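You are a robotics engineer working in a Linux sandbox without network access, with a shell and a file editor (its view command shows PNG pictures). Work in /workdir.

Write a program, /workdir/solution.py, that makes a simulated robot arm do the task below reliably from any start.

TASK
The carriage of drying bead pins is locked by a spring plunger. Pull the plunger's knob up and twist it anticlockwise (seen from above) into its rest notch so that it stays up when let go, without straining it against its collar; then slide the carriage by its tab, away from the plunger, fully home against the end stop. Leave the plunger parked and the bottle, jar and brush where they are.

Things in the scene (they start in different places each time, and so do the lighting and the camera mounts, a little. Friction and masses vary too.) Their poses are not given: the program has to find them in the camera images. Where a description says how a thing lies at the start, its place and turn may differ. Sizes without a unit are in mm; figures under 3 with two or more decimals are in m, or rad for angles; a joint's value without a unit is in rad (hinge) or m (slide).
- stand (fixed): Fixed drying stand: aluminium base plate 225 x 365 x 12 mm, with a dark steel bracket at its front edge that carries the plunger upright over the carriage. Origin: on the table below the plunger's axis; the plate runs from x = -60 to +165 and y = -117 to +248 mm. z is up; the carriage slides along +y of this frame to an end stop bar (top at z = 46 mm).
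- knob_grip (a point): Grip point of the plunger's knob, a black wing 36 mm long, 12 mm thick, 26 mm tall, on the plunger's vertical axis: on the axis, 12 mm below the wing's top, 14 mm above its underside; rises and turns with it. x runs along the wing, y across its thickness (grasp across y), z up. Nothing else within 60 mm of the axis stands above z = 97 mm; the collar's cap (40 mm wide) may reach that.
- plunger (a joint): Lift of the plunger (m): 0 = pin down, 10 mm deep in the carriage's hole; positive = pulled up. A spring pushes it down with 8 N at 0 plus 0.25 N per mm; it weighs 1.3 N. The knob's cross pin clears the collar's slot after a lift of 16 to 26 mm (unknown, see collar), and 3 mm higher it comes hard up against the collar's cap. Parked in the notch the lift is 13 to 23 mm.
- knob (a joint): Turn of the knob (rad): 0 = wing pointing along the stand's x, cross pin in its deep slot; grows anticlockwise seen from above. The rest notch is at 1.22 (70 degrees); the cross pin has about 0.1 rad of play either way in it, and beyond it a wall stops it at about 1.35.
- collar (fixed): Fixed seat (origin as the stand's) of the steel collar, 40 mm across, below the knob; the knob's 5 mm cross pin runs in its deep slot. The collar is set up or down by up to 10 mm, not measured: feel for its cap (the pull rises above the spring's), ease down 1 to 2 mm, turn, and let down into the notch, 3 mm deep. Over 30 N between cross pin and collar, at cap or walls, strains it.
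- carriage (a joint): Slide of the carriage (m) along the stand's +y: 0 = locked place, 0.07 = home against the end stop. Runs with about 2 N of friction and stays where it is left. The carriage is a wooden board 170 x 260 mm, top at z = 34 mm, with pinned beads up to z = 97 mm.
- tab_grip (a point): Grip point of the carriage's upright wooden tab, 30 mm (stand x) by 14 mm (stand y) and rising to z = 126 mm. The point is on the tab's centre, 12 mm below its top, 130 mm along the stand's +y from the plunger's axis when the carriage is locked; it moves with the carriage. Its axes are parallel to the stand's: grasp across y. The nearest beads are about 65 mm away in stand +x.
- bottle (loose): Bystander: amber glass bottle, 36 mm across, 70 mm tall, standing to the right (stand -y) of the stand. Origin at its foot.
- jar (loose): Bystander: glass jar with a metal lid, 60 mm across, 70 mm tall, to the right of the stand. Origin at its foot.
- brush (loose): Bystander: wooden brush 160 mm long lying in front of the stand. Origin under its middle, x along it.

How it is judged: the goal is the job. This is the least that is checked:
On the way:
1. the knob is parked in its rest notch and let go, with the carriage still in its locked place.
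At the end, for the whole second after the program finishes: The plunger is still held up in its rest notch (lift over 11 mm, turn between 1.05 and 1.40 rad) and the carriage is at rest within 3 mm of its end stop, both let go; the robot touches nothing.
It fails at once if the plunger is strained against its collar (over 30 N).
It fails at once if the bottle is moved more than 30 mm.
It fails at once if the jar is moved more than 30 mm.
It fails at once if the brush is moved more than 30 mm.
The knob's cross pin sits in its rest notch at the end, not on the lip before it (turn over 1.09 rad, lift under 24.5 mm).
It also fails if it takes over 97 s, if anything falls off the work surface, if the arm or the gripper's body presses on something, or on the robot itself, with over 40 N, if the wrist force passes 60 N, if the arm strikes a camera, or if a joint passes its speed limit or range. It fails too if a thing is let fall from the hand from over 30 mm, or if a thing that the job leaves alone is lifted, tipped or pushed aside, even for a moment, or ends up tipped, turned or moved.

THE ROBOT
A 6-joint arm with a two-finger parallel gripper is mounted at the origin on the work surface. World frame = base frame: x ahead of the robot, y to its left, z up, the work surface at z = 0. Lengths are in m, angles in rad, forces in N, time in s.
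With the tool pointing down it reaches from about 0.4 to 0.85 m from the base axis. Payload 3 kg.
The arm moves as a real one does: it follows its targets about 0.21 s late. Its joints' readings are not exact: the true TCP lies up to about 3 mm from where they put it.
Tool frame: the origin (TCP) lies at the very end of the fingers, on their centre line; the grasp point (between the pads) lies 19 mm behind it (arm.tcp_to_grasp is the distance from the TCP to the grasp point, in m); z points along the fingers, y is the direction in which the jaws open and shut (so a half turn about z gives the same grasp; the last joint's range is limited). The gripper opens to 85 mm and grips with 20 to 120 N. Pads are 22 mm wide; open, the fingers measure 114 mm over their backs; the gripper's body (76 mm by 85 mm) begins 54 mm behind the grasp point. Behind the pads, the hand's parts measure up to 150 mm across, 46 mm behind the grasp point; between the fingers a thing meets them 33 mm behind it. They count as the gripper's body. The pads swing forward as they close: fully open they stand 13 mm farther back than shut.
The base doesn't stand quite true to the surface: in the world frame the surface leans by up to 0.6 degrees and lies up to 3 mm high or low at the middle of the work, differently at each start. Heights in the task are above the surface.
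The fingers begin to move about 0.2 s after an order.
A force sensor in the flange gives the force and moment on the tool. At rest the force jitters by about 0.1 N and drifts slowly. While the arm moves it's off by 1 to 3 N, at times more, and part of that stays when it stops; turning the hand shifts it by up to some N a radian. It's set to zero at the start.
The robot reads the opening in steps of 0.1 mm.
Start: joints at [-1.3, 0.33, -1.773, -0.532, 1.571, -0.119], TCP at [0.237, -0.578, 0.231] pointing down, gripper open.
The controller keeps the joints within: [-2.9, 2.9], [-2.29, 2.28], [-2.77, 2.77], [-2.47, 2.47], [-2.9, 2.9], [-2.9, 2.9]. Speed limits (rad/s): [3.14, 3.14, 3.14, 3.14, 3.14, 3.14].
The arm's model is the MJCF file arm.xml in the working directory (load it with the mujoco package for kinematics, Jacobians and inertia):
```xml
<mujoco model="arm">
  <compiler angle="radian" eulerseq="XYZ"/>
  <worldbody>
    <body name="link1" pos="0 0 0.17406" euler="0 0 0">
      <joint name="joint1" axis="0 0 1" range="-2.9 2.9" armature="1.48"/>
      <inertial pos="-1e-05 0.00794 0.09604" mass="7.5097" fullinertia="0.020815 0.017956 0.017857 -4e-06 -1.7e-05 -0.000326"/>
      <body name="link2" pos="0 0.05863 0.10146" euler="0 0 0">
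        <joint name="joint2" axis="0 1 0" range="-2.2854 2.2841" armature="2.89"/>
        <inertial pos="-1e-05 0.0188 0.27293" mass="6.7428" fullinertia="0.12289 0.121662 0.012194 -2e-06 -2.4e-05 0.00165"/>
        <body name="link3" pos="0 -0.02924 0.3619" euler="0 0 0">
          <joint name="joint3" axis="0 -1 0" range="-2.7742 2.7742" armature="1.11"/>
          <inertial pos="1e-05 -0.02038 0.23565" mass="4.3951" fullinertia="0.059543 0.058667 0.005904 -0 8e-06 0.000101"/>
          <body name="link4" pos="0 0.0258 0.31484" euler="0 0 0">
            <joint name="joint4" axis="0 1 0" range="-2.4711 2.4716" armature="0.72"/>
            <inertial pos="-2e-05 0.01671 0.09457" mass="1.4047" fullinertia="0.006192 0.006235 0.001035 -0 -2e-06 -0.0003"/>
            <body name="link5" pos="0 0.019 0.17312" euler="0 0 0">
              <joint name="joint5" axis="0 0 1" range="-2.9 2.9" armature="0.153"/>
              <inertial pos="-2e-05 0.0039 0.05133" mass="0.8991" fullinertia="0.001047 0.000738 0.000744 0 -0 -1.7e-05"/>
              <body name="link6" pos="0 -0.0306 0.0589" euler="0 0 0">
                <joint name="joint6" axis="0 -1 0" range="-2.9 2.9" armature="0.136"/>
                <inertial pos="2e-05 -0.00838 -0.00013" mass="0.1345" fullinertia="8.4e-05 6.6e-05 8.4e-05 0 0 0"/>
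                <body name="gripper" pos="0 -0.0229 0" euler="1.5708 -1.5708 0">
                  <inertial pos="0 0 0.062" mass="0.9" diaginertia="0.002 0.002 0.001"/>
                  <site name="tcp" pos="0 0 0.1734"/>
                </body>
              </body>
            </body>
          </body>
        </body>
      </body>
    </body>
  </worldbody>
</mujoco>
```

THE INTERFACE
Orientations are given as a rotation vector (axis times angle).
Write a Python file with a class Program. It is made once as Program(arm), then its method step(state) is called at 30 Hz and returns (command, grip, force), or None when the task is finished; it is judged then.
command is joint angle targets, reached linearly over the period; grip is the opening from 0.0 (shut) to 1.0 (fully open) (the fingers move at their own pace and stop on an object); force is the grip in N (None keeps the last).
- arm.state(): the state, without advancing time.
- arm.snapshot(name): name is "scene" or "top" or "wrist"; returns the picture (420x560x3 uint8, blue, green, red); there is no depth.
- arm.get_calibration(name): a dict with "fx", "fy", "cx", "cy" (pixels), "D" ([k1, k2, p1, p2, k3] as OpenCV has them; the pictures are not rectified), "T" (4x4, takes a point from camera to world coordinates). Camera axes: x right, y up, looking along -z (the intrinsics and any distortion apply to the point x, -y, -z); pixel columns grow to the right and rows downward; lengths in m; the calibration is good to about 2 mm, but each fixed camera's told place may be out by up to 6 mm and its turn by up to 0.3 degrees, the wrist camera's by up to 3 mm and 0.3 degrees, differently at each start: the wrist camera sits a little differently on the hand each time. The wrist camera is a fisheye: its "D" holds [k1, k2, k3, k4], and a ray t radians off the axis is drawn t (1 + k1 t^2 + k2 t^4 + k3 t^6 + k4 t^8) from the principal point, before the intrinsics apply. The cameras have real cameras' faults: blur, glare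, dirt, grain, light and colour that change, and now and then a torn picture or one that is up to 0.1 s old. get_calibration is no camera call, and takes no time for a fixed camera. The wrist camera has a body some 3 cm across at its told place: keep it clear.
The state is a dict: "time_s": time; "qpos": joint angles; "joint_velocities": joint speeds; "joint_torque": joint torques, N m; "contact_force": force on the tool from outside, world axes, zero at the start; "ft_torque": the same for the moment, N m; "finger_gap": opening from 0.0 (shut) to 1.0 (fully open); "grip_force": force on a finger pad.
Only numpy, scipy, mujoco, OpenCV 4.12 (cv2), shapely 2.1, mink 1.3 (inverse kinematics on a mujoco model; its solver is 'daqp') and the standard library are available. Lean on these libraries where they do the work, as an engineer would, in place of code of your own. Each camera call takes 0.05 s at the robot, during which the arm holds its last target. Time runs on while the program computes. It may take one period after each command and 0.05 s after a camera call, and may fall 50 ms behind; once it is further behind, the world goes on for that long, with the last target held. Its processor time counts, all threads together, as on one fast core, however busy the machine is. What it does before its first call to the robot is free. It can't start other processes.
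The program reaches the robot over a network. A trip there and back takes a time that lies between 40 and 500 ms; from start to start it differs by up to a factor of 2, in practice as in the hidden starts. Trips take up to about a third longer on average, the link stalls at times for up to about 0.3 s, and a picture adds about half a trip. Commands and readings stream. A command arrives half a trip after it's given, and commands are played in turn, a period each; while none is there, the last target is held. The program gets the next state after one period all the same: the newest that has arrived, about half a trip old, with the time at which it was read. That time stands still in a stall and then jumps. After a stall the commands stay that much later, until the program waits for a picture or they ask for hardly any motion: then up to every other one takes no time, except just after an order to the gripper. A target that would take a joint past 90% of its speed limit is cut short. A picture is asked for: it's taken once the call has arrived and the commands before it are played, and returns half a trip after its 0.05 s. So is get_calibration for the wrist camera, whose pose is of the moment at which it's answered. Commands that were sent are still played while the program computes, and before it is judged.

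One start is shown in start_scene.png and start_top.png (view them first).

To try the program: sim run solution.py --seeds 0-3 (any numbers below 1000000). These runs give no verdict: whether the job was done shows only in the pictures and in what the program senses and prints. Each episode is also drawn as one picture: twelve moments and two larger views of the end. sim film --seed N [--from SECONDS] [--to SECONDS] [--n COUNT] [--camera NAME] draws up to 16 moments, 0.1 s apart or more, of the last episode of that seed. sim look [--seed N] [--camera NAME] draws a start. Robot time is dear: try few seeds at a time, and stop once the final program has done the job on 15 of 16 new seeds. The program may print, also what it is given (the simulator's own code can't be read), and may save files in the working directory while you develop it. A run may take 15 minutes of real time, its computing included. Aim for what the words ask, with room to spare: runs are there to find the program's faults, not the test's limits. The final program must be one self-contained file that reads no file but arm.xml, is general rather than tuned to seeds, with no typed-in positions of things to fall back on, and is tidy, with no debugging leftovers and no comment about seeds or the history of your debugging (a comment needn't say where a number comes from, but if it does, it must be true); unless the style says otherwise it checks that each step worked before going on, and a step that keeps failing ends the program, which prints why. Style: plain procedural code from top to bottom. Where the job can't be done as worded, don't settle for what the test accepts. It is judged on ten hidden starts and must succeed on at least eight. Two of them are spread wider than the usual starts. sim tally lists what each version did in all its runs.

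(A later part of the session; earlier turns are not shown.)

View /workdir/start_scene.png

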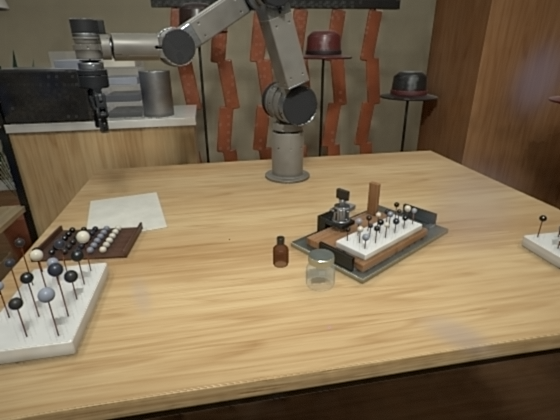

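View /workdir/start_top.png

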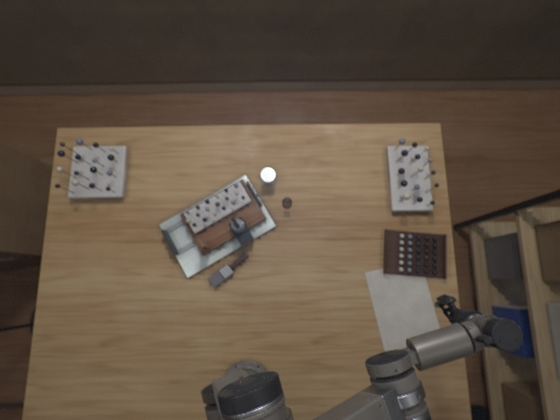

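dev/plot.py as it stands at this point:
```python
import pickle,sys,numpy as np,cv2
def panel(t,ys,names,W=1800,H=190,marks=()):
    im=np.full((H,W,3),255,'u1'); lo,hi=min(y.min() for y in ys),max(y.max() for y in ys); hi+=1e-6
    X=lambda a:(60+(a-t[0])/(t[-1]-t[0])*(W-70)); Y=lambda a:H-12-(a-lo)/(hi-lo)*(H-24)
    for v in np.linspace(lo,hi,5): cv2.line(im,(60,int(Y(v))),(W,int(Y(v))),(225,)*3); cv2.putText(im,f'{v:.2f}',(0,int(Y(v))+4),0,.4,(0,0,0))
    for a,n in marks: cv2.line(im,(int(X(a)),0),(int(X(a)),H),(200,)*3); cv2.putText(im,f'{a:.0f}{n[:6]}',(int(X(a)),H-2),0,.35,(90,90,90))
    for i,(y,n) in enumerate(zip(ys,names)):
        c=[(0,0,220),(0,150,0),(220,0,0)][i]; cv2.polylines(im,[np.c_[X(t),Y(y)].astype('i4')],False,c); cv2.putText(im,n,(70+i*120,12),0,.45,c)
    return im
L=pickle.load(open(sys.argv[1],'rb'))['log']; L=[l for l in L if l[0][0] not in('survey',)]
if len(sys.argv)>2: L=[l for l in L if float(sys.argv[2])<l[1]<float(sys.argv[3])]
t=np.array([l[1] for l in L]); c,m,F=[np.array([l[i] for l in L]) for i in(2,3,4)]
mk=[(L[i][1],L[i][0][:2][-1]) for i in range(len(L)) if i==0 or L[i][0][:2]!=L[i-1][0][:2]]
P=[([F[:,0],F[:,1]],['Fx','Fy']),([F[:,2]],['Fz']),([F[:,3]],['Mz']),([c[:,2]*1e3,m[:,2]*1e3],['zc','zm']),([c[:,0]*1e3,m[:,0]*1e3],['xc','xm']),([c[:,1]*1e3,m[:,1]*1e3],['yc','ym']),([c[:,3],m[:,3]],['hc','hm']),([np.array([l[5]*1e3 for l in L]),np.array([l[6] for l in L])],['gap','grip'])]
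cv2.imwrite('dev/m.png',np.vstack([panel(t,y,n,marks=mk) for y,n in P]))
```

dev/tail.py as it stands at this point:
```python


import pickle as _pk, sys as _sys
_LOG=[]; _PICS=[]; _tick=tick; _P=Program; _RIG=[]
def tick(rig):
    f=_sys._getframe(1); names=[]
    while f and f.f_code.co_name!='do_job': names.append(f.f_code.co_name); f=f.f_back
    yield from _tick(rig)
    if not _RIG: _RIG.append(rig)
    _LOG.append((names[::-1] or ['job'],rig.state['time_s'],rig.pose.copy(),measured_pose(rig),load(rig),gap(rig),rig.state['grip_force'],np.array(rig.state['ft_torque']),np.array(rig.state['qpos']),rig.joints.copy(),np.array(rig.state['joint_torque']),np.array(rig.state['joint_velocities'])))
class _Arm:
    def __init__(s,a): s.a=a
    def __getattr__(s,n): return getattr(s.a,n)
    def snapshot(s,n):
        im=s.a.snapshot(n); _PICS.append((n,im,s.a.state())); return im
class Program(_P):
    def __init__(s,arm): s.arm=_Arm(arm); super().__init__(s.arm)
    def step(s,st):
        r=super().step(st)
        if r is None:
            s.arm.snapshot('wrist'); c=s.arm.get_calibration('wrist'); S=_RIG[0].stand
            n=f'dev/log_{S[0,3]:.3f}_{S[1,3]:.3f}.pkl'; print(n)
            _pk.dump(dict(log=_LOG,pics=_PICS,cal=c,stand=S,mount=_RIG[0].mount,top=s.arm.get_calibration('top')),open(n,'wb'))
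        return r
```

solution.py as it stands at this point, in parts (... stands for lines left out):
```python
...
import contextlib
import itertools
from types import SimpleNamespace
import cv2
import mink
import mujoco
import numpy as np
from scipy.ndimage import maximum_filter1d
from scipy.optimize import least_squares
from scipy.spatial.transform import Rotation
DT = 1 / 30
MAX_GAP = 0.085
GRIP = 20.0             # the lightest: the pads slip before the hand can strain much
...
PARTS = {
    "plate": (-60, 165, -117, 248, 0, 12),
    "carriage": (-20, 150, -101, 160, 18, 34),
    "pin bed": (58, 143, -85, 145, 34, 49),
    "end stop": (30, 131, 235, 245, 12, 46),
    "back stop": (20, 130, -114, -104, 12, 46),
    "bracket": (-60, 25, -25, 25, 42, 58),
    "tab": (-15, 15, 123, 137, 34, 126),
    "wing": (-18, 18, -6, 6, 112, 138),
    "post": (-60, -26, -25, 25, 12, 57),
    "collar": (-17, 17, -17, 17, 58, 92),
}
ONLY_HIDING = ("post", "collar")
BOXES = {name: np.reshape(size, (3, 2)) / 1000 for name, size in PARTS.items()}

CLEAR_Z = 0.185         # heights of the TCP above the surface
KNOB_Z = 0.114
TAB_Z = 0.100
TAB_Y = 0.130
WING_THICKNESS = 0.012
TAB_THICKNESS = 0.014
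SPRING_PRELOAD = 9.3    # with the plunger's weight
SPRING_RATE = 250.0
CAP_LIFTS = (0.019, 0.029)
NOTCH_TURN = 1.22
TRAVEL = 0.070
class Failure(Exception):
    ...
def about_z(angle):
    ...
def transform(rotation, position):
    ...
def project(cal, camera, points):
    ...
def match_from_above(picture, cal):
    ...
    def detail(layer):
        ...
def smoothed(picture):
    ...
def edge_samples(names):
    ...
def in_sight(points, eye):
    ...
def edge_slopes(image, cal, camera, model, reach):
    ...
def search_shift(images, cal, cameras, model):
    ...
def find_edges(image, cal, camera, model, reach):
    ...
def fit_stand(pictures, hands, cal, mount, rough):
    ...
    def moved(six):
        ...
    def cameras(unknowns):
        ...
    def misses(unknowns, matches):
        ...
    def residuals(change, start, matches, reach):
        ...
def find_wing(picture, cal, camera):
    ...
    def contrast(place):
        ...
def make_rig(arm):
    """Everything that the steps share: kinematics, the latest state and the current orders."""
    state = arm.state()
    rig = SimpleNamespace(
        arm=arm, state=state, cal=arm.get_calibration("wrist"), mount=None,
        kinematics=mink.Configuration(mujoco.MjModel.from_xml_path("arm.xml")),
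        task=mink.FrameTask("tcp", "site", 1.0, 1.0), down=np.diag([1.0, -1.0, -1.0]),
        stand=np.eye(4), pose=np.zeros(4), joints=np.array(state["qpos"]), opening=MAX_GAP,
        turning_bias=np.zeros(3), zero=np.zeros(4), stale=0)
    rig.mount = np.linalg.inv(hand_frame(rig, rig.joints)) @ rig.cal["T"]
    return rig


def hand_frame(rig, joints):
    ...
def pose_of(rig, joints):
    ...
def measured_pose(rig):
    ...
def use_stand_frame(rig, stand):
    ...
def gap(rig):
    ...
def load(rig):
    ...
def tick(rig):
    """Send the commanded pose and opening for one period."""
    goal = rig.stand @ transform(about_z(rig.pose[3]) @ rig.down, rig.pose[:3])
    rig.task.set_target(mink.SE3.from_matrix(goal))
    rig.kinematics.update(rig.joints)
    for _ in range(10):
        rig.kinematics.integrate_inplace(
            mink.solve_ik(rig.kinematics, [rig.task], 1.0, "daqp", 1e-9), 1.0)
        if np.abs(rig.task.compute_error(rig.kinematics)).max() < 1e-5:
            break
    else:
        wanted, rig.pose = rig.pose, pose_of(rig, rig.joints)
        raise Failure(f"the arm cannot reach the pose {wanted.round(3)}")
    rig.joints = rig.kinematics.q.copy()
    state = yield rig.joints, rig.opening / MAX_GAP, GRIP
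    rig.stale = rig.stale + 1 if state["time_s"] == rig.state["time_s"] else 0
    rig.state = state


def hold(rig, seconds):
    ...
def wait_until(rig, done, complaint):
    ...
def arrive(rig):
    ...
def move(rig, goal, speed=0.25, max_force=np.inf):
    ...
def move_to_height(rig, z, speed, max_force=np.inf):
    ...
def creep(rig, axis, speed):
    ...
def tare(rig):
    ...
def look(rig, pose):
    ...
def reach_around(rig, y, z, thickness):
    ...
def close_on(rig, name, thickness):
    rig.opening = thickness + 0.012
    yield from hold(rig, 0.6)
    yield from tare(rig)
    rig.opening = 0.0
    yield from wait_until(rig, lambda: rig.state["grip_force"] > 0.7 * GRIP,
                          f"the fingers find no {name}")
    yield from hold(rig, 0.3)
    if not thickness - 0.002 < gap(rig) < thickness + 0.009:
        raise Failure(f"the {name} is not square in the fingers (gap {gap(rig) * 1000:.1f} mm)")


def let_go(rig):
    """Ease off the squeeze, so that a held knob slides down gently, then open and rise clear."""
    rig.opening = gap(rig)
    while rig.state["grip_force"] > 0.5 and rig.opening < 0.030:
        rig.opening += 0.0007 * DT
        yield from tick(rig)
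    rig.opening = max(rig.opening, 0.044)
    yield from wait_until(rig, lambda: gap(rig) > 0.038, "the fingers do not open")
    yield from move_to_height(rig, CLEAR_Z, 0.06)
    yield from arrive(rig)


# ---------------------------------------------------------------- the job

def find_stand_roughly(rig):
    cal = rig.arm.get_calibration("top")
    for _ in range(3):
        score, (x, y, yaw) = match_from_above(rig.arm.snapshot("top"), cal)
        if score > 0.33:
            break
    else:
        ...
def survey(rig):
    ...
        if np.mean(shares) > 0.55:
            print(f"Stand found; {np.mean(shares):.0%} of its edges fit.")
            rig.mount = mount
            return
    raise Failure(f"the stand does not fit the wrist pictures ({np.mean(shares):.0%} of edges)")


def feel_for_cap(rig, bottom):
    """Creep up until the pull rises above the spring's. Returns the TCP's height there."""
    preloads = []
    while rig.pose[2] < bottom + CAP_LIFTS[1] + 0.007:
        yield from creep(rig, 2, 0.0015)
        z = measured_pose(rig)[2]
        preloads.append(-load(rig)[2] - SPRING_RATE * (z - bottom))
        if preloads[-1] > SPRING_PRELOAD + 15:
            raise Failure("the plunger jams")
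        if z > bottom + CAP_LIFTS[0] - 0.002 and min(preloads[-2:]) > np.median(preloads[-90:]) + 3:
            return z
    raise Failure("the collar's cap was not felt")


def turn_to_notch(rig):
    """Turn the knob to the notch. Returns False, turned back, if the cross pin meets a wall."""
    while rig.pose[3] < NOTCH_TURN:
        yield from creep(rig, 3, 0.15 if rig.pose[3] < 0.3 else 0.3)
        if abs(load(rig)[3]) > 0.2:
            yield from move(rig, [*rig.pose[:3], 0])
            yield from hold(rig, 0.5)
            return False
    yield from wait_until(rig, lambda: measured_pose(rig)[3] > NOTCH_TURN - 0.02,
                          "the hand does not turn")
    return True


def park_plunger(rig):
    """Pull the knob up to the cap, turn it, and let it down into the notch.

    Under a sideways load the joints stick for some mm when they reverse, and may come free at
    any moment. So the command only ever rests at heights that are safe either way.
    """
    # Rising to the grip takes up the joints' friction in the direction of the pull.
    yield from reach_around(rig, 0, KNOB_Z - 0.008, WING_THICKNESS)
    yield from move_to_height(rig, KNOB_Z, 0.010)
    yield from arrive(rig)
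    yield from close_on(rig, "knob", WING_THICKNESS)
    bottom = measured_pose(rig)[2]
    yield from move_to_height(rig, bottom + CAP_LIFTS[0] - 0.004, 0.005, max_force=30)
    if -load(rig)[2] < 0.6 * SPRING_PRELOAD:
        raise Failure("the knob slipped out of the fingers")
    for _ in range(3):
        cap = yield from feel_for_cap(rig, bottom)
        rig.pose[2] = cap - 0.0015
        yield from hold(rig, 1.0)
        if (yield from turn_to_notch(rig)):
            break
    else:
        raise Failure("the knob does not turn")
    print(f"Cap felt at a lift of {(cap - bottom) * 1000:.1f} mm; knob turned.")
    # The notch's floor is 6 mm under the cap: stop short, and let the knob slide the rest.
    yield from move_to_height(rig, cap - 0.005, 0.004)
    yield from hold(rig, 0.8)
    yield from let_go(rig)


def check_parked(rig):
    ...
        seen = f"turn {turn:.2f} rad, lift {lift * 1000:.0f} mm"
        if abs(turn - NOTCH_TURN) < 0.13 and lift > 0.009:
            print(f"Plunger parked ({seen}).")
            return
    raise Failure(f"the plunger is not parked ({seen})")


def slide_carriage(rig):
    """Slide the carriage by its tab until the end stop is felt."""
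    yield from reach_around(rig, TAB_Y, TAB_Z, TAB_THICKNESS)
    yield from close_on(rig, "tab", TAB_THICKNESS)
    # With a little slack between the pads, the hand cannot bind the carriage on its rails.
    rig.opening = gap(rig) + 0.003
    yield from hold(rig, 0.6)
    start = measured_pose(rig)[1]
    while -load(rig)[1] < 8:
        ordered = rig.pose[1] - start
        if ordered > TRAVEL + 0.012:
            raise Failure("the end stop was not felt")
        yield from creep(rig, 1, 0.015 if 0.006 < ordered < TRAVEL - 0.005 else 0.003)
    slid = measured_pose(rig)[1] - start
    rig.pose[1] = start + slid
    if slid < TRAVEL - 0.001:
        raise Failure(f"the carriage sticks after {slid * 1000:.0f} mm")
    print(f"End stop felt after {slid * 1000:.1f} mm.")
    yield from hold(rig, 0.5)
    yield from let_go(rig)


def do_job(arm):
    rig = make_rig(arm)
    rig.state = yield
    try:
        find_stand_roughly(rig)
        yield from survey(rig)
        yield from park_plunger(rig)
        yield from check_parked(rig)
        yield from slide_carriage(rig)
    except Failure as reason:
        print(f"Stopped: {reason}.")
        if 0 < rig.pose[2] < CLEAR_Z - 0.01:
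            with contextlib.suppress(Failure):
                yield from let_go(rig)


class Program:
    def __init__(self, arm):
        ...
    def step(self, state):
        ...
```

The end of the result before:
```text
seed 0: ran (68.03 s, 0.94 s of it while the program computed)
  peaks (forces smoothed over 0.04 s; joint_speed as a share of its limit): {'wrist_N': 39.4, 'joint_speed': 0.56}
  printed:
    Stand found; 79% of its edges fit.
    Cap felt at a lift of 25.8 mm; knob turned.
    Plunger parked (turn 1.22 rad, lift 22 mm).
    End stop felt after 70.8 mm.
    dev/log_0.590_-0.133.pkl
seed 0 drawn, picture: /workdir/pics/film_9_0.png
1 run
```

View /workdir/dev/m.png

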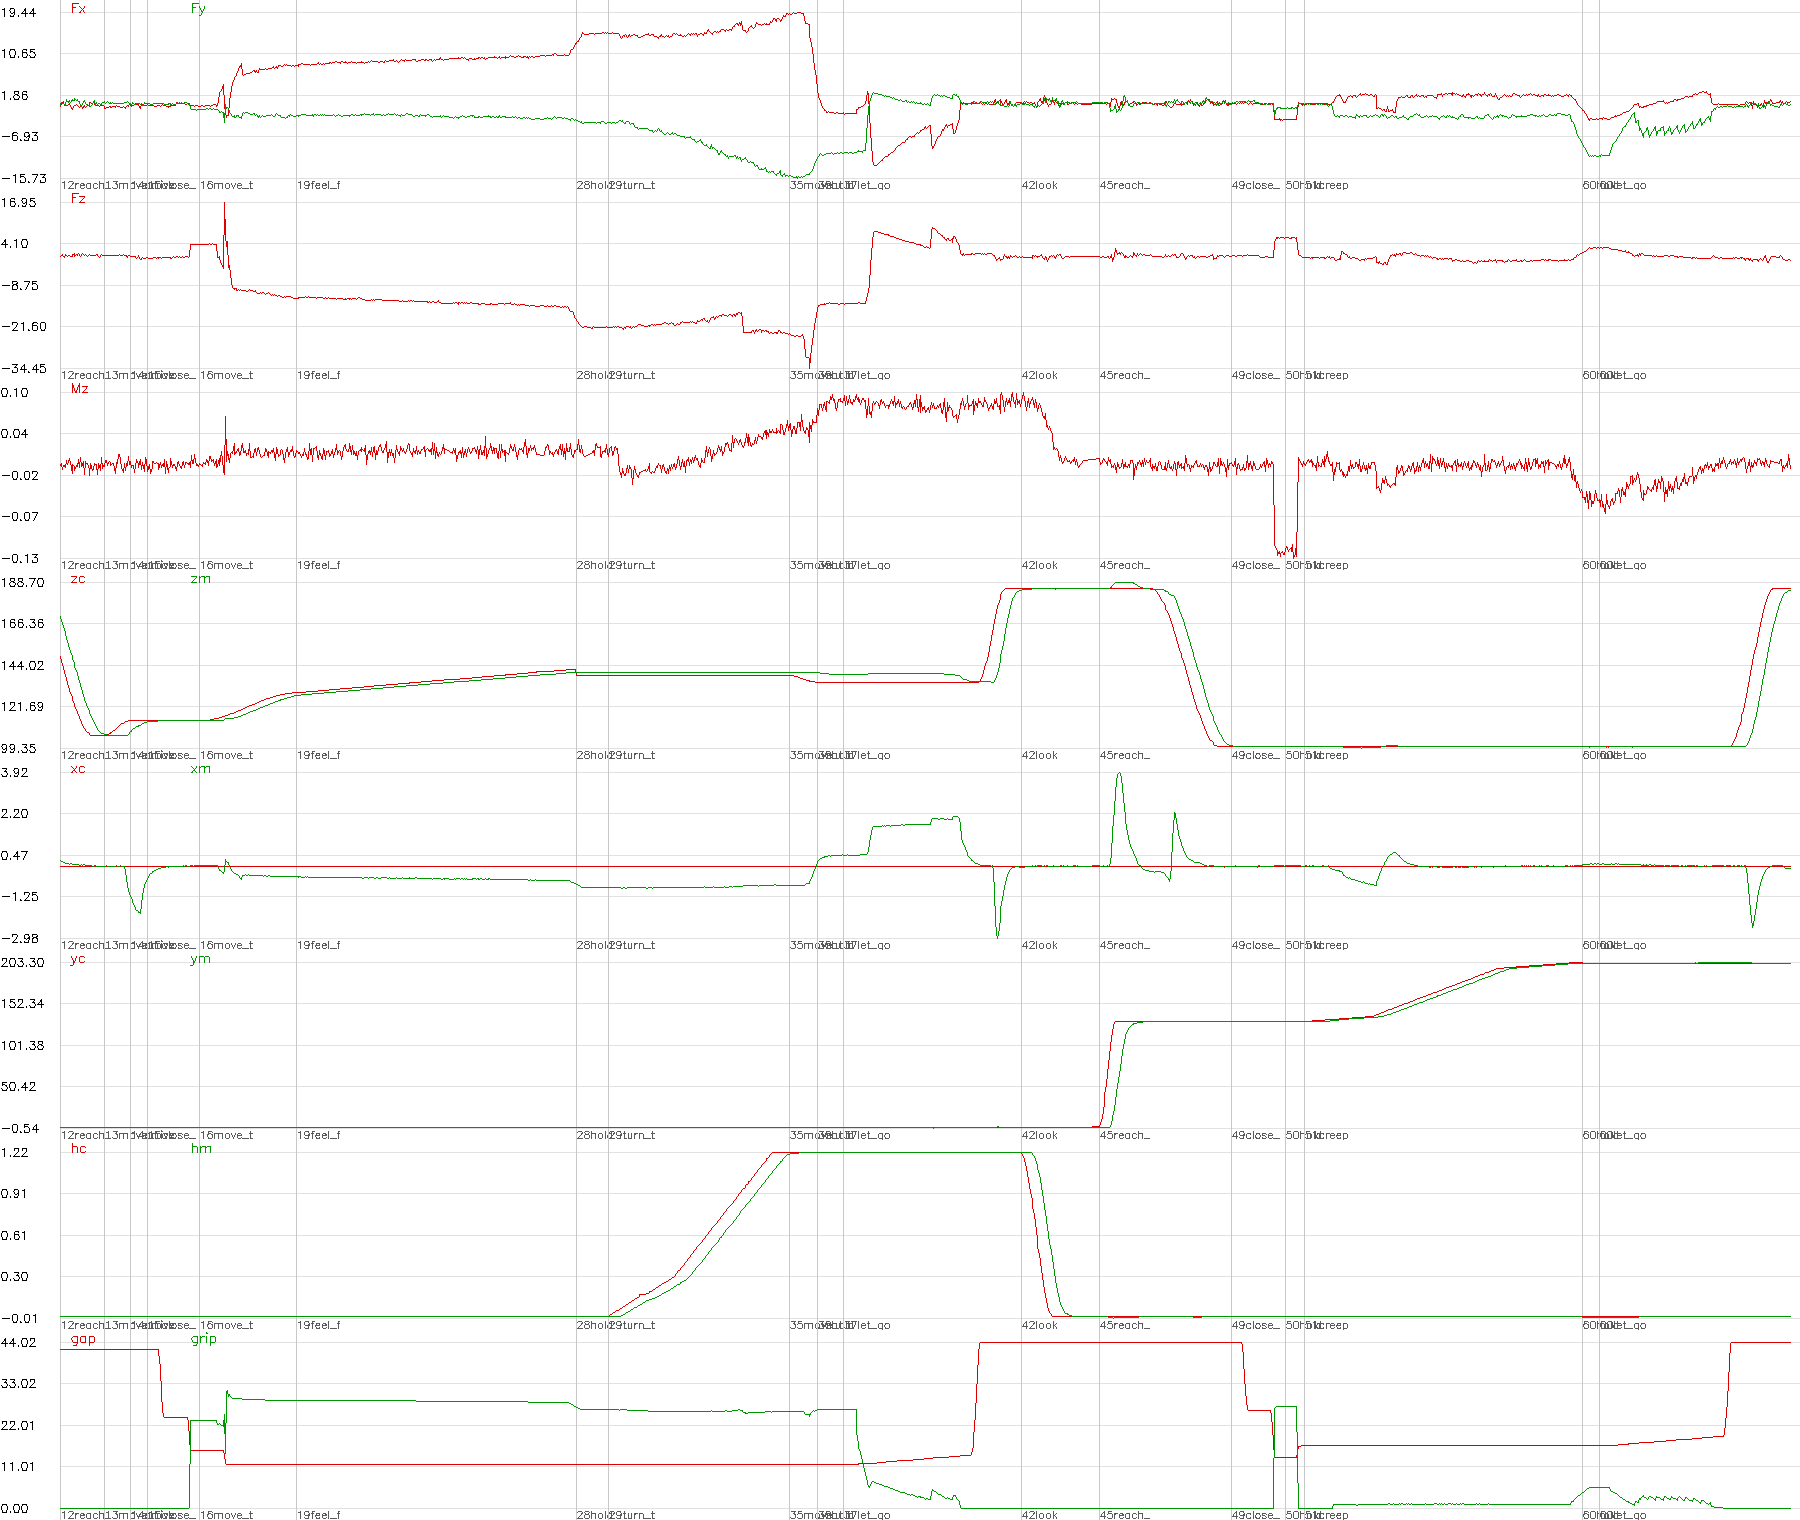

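```bash
cd /workdir; python - <<'E'
s=open('solution.py').read()
def rep(a,b):
    global s
    assert s.count(a)==1,a
    s=s.replace(a,b)
rep("KNOB_Z = 0.114\n","KNOB_Z = 0.120          # keeps the pads off the shaft, which is thicker than the wing\n")
rep("turning_bias=np.zeros(3),","nudge=np.zeros(6), turning_bias=np.zeros(3),")
rep("yield rig.joints, rig.opening","yield rig.joints + rig.nudge, rig.opening")
rep("if not thickness - 0.002 < gap(rig) < thickness + 0.009:","if abs(gap(rig) - thickness) > 0.0025:")
a=s.index("def let_go"); b=s.index("# ---------------------------------------------------------------- the job")
s=s[:a]+'''def let_go(rig):
    """Ease off the squeeze, so that a raised knob slides down gently, then open and rise clear."""
    rig.nudge[:] = 0
    rig.opening = max(gap(rig) - 0.0002, 0)
    for _ in range(round(6 / DT)):
        if -load(rig)[2] < 0.5 * SPRING_PRELOAD:
            break
        rig.opening = min(rig.opening + 0.0003 * DT, MAX_GAP)
        yield from tick(rig)
    rig.opening = max(rig.opening, 0.044)
    yield from wait_until(rig, lambda: gap(rig) > 0.038, "the fingers do not open")
    yield from move_to_height(rig, CLEAR_Z, 0.06)
    yield from arrive(rig)


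'''+s[b:]
rep('''def turn_to_notch(rig):''','''def ease_off_cap(rig, cap):
    """Lower the knob 1 to 2 mm from the cap.

    Under a sideways load the joints stick for some mm when they reverse, and the wrist, coming
    free first, would tip the hand up into the cap. So the shoulder alone is urged down until
    the hand is seen to follow.
    """
    rig.pose[2] = cap
    reach = np.linalg.norm(rig.stand[:2, 3])
    while measured_pose(rig)[2] > cap - 0.0006:
        if rig.nudge[1] > 0.025:
            raise Failure("the knob does not come off the cap")
        if rig.stale < 3:
            rig.nudge[1] += 0.0022 / reach * DT
        yield from tick(rig)
    rig.nudge[1] = 0
    rig.pose[2] = cap - 0.0015
    yield from hold(rig, 0.7)


def turn_to_notch(rig):''')
rep('''    """Pull the knob up to the cap, turn it, and let it down into the notch.

    Under a sideways load the joints stick for some mm when they reverse, and may come free at
    any moment. So the command only ever rests at heights that are safe either way.
    """
''','''    """Pull the knob up to the cap, turn it, and let it down into the notch."""
''')
rep('''        rig.pose[2] = cap - 0.0015
        yield from hold(rig, 1.0)
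        if (yield''','''        yield from ease_off_cap(rig, cap)
        if (yield''')
rep('''    # The notch's floor is 6 mm under the cap: stop short, and let the knob slide the rest.
    yield from move_to_height(rig, cap - 0.005, 0.004)
    yield from hold(rig, 0.8)
''','''    # The knob slides into the notch between the pads, so the arm cannot ram the notch's floor.
''')
open('solution.py','w').write(s)
E
sed -i "s/rig.joints.copy()/rig.joints+rig.nudge/" dev/tail.py
cat > dev/sum.py <<'E'
import pickle,sys,numpy as np
for f in sys.argv[1:]:
    D=pickle.load(open(f,'rb')); L=D['log']; S=D['stand']
    def sel(*n): return [l for l in L if any(k in l[0] for k in n)]
    A=lambda ls,i:np.array([l[i] for l in ls])
    out=f'{f[8:-4]} yaw {np.arctan2(S[1,0],S[0,0]):.2f} '
    fe=sel('feel_for_cap')
    if fe and sel('turn_to_notch'):
        cap=fe[-1][3][2]; base=np.median(-A(fe,4)[-90:,2]-250*(A(fe,3)[-90:,2]-cap))
        ex=lambda ls:(-A(ls,4)[:,2]-base-250*(A(ls,3)[:,2]-cap))
        e=sel('ease_off_cap'); t=sel('turn_to_notch'); g=[l for l in sel('let_go') if l[0][0]=='park_plunger']; s=[l for l in L if l[0][0]=='slide_carriage']
        lat=lambda ls:np.linalg.norm(A(ls,4)[:,:2],axis=1).max()
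        out+=f"spring {base:.1f} noise {ex(fe[:-12]).max():.1f} capF {ex(e).max():.1f} ease {(cap-e[-1][3][2])*1e3:.1f}mm/{len(e)/30:.1f}s turn: ex {ex(t).min():.1f}..{ex(t).max():.1f} drop {(cap-A(t,3)[:,2].max())*1e3:.1f}..{(cap-A(t,3)[:,2].min())*1e3:.1f} Mz {abs(A(t,4)[:,3]).max():.2f} lat pull {lat(fe):.0f} ease {lat(e):.0f} turn {lat(t):.0f} "
        if g: out+=f"push {A(g,4)[:,2].max():.1f} "
        if s: out+=f"slide Fy {-A(s,4)[:,1].min():.0f} Fx {abs(A(s,4)[:,0]).max():.0f}"
    print(out,f'T {L[-1][1]:.0f}')
E
rm dev/log_*; cat solution.py dev/tail.py > dev/run.py; sim run dev/run.py --seeds 0-2; python dev/sum.py dev/log_*; python dev/plot.py dev/log_0.590_-0.133.pkl 14 44
```

View /workdir/dev/m.png

```text
seed 0: ran (66.6 s, 1.32 s of it while the program computed)
  peaks (forces smoothed over 0.04 s; joint_speed as a share of its limit): {'wrist_N': 27.61, 'joint_speed': 0.56}
  printed:
    Stand found; 80% of its edges fit.
    Cap felt at a lift of 24.6 mm; knob turned.
    Plunger parked (turn 1.22 rad, lift 22 mm).
    End stop felt after 71.1 mm.
    dev/log_0.590_-0.133.pkl
seed 1: ran (67.13 s, 1.4 s of it while the program computed)
  peaks (forces smoothed over 0.04 s; joint_speed as a share of its limit): {'wrist_N': 31.55, 'joint_speed': 0.56}
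  printed:
    Stand found; 81% of its edges fit.
    Cap felt at a lift of 24.5 mm; knob turned.
    Plunger parked (turn 1.26 rad, lift 18 mm).
    End stop felt after 70.1 mm.
    dev/log_0.558_0.058.pkl
seed 2: ran (63.31 s, 1.13 s of it while the program computed)
  peaks (forces smoothed over 0.04 s; joint_speed as a share of its limit): {'wrist_N': 28.51, 'joint_speed': 0.56}
  printed:
    Stand found; 77% of its edges fit.
    Cap felt at a lift of 21.9 mm; knob turned.
    Plunger parked (turn 1.22 rad, lift 16 mm).
    End stop felt after 70.6 mm.
    dev/log_0.607_-0.087.pkl
seed 0 drawn, picture: /workdir/pics/film_12_0.png
seed 1 drawn, picture: /workdir/pics/film_12_1.png
seed 2 drawn, picture: /workdir/pics/film_12_2.png
3 run
0.558_0.058 yaw 0.86 spring 15.4 noise 0.5 capF 6.8 ease 1.0mm/3.3s turn: ex -1.3..0.3 drop 1.0..1.1 Mz 0.07 lat pull 19 ease 24 turn 28 push 1.4 slide Fy 16 Fx 7 T 65
0.590_-0.133 yaw -0.12 spring 15.7 noise 0.4 capF 7.5 ease 0.7mm/3.4s turn: ex -1.5..0.3 drop 0.5..0.7 Mz 0.07 lat pull 12 ease 16 turn 23 push 0.9 slide Fy 11 Fx 3 T 65
0.607_-0.087 yaw -0.25 spring 14.5 noise 0.9 capF 5.7 ease 0.8mm/3.2s turn: ex -0.7..0.7 drop 0.7..0.8 Mz 0.03 lat pull 16 ease 19 turn 26 push 0.4 slide Fy 13 Fx 7 T 62
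```

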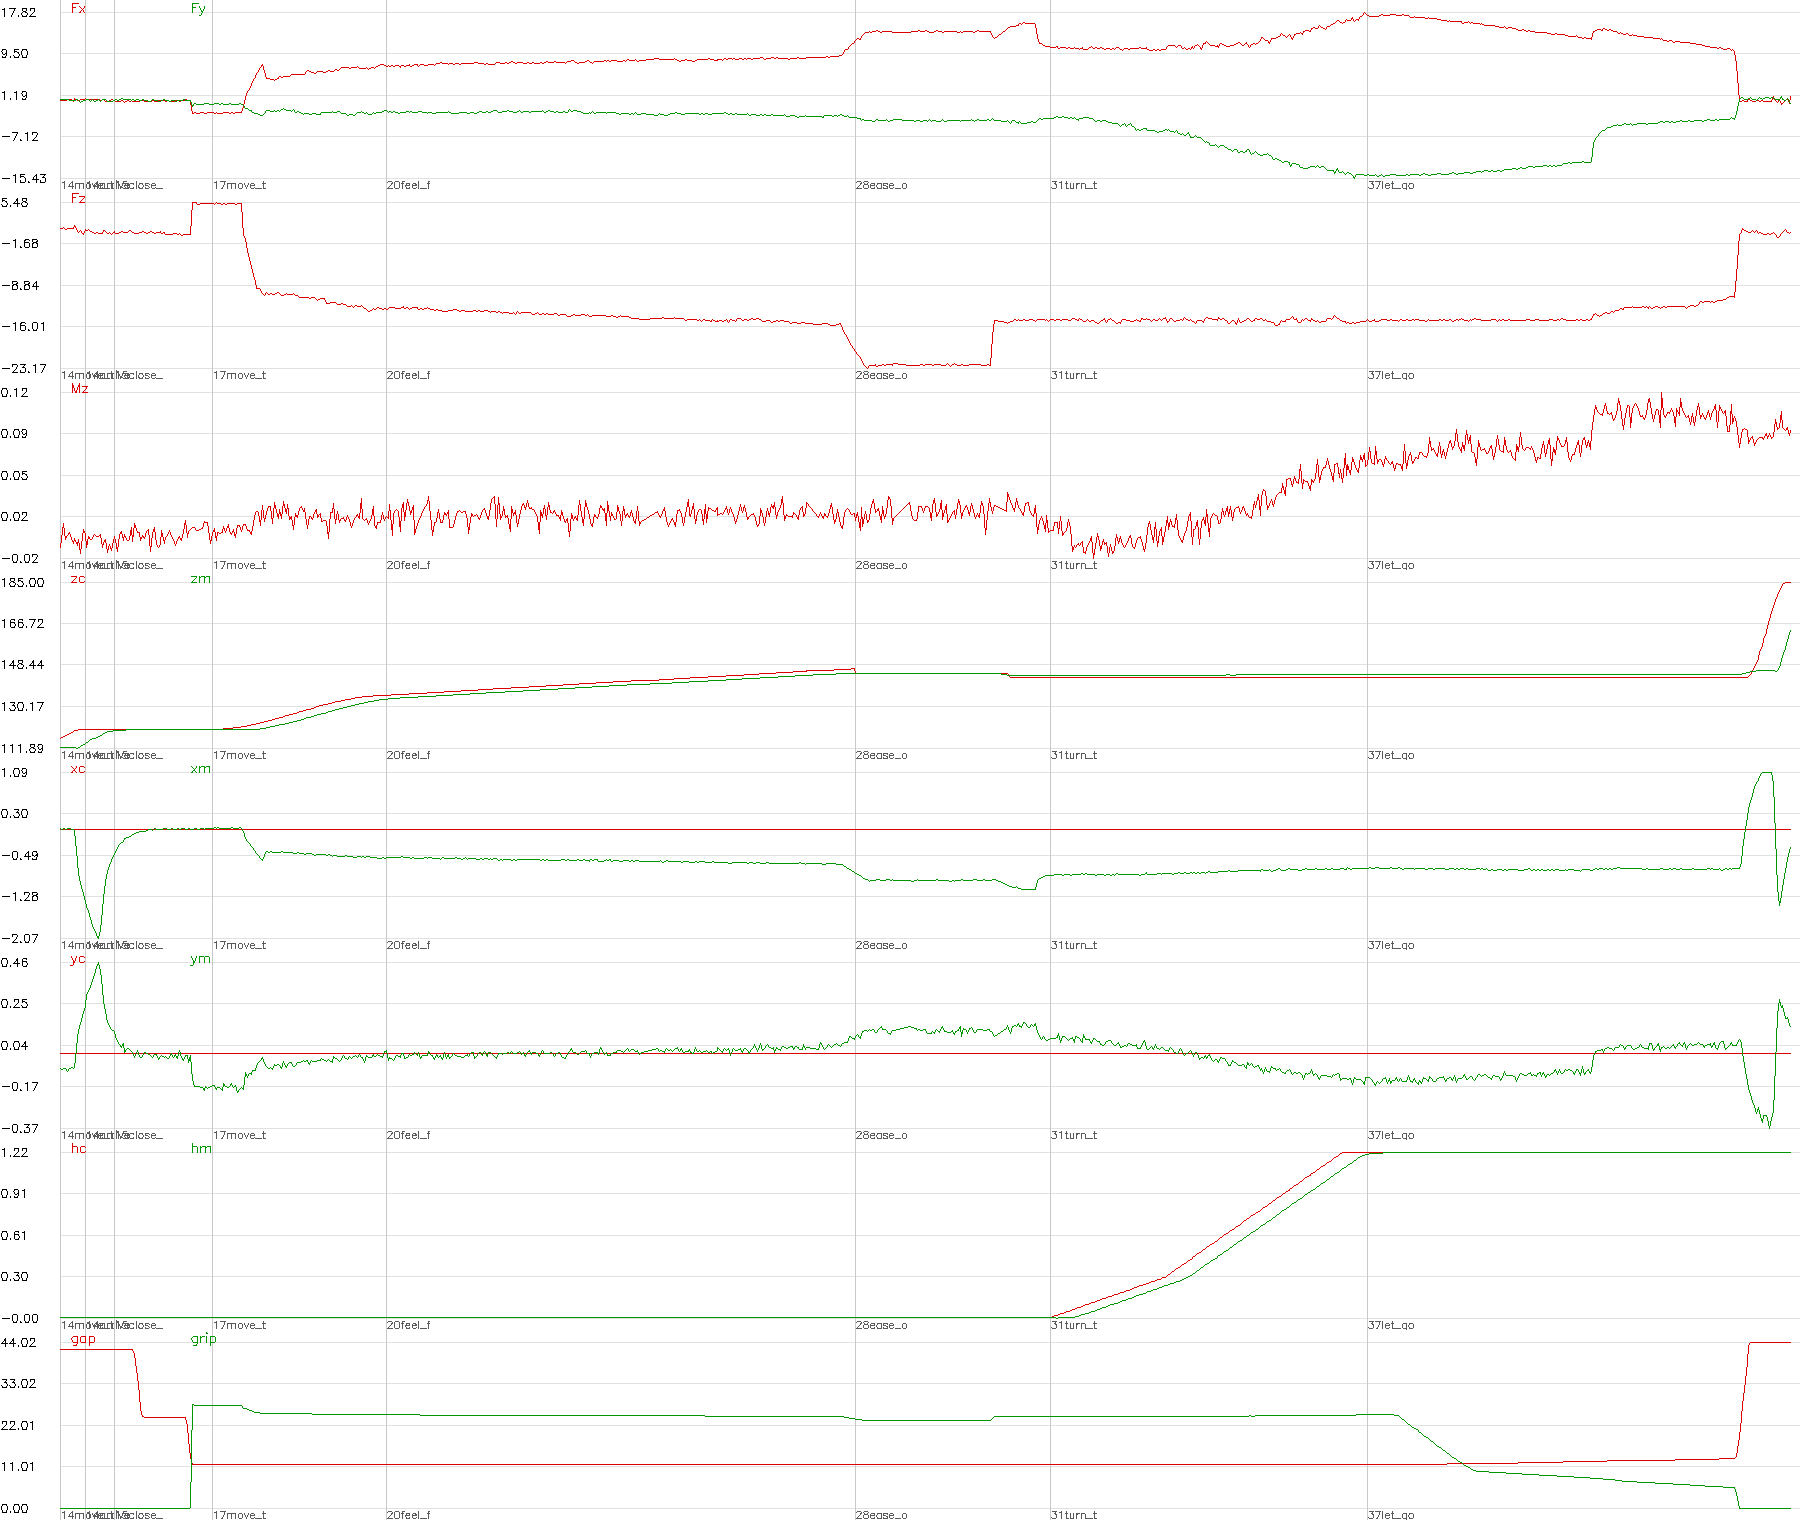

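```bash
cd /workdir; python - <<'E'
s=open('solution.py').read()
def rep(a,b):
    global s
    assert s.count(a)==1,a
    s=s.replace(a,b)
rep('''    rig.opening = max(gap(rig) - 0.0002, 0)
    for _ in range(round(6 / DT)):
        if -load(rig)[2] < 0.5 * SPRING_PRELOAD:
            break
        rig.opening = min(rig.opening + 0.0003 * DT, MAX_GAP)
        yield from tick(rig)
''','''    start, slack = gap(rig), 0.0
    while -load(rig)[2] > 0.5 * SPRING_PRELOAD and slack < 0.006:
        slack += (0.0003 if slack < 0.0007 else 0.0012) * DT
        rig.opening = min(start + slack, MAX_GAP)
        yield from tick(rig)
''')
rep("cap - 0.0006","cap - 0.001")
rep('''    while -load(rig)[1] < 8:
        ordered = rig.pose[1] - start
''','''    while True:
        ordered, slid, push = rig.pose[1] - start, measured_pose(rig)[1] - start, -load(rig)[1]
        if push > 8 and slid > TRAVEL - 0.002:
            break
        if push > 20:
            raise Failure(f"the carriage sticks after {slid * 1000:.0f} mm")
''')
rep('''    slid = measured_pose(rig)[1] - start
    rig.pose[1] = start + slid
    if slid < TRAVEL - 0.001:
        raise Failure(f"the carriage sticks after {slid * 1000:.0f} mm")
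''','''    rig.pose[1] = start + slid
''')
open('solution.py','w').write(s)
E
mkdir -p dev/old; mv dev/log_* dev/old; cat solution.py dev/tail.py > dev/run.py; sim run dev/run.py --seeds 7,9,11,35,41 2>&1 || true; python dev/sum.py dev/log_*
```

View /workdir/pics/film_12_1.png

```text
seed 7: ran (64.27 s, 0.88 s of it while the program computed)
  peaks (forces smoothed over 0.04 s; joint_speed as a share of its limit): {'wrist_N': 27.66, 'joint_speed': 0.56}
  printed:
    Stand found; 85% of its edges fit.
    Cap felt at a lift of 27.2 mm; knob turned.
    Plunger parked (turn 1.22 rad, lift 22 mm).
    End stop felt after 70.4 mm.
    dev/log_0.576_-0.147.pkl
seed 9: ran (63.1 s, 1.17 s of it while the program computed)
  peaks (forces smoothed over 0.04 s; joint_speed as a share of its limit): {'wrist_N': 27.63, 'joint_speed': 0.56}
  printed:
    Stand found; 81% of its edges fit.
    Cap felt at a lift of 19.4 mm; knob turned.
    Plunger parked (turn 1.22 rad, lift 14 mm).
    End stop felt after 71.2 mm.
    dev/log_0.671_-0.106.pkl
seed 11: ran (65.22 s, 1.27 s of it while the program computed)
  peaks (forces smoothed over 0.04 s; joint_speed as a share of its limit): {'wrist_N': 27.34, 'joint_speed': 0.56}
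  printed:
    Stand found; 82% of its edges fit.
    Cap felt at a lift of 28.7 mm; knob turned.
    Plunger parked (turn 1.22 rad, lift 26 mm).
    End stop felt after 71.0 mm.
    dev/log_0.515_-0.121.pkl
seed 35: ran (63.47 s, 1.52 s of it while the program computed)
  peaks (forces smoothed over 0.04 s; joint_speed as a share of its limit): {'wrist_N': 28.32, 'joint_speed': 0.56}
  printed:
    Stand found; 85% of its edges fit.
    Cap felt at a lift of 27.4 mm; knob turned.
    Plunger parked (turn 1.22 rad, lift 24 mm).
    End stop felt after 71.1 mm.
    dev/log_0.506_-0.170.pkl
seed 41: ran (63.02 s, 1.12 s of it while the program computed)
  peaks (forces smoothed over 0.04 s; joint_speed as a share of its limit): {'wrist_N': 28.25, 'joint_speed': 0.56}
  printed:
    Stand found; 84% of its edges fit.
    Cap felt at a lift of 22.5 mm; knob turned.
    Plunger parked (turn 1.30 rad, lift 18 mm).
    End stop felt after 70.8 mm.
    dev/log_0.652_-0.165.pkl
seed 7 drawn, picture: /workdir/pics/film_17_7.png
seed 9 drawn, picture: /workdir/pics/film_17_9.png
seed 11 drawn, picture: /workdir/pics/film_17_11.png
seed 35 drawn, picture: /workdir/pics/film_17_35.png
seed 41 drawn, picture: /workdir/pics/film_17_41.png
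5 run
0.506_-0.170 yaw 0.48 spring 16.1 noise 0.6 capF 6.2 ease 0.9mm/2.9s turn: ex -1.3..0.7 drop 0.5..0.9 Mz 0.05 lat pull 16 ease 22 turn 22 push 1.1 slide Fy 16 Fx 6 T 62
0.515_-0.121 yaw -0.39 spring 17.0 noise 0.5 capF 6.5 ease 1.0mm/2.9s turn: ex -1.3..0.7 drop 0.8..1.0 Mz 0.05 lat pull 12 ease 18 turn 19 push 0.4 slide Fy 13 Fx 9 T 63
0.576_-0.147 yaw -0.69 spring 16.1 noise 0.6 capF 6.3 ease 1.0mm/3.2s turn: ex -1.2..0.5 drop 1.0..1.1 Mz 0.05 lat pull 15 ease 18 turn 19 push 1.1 slide Fy 16 Fx 8 T 63
0.652_-0.165 yaw 0.44 spring 15.5 noise 0.4 capF 5.8 ease 1.4mm/3.9s turn: ex -1.2..0.3 drop 1.4..1.4 Mz 0.05 lat pull 18 ease 22 turn 23 push 0.4 slide Fy 13 Fx 11 T 61
0.671_-0.106 yaw 0.32 spring 14.5 noise 0.3 capF 6.2 ease 1.4mm/3.9s turn: ex -1.4..0.2 drop 1.1..1.5 Mz 0.10 lat pull 14 ease 19 turn 24 push 1.0 slide Fy 11 Fx 8 T 61
```

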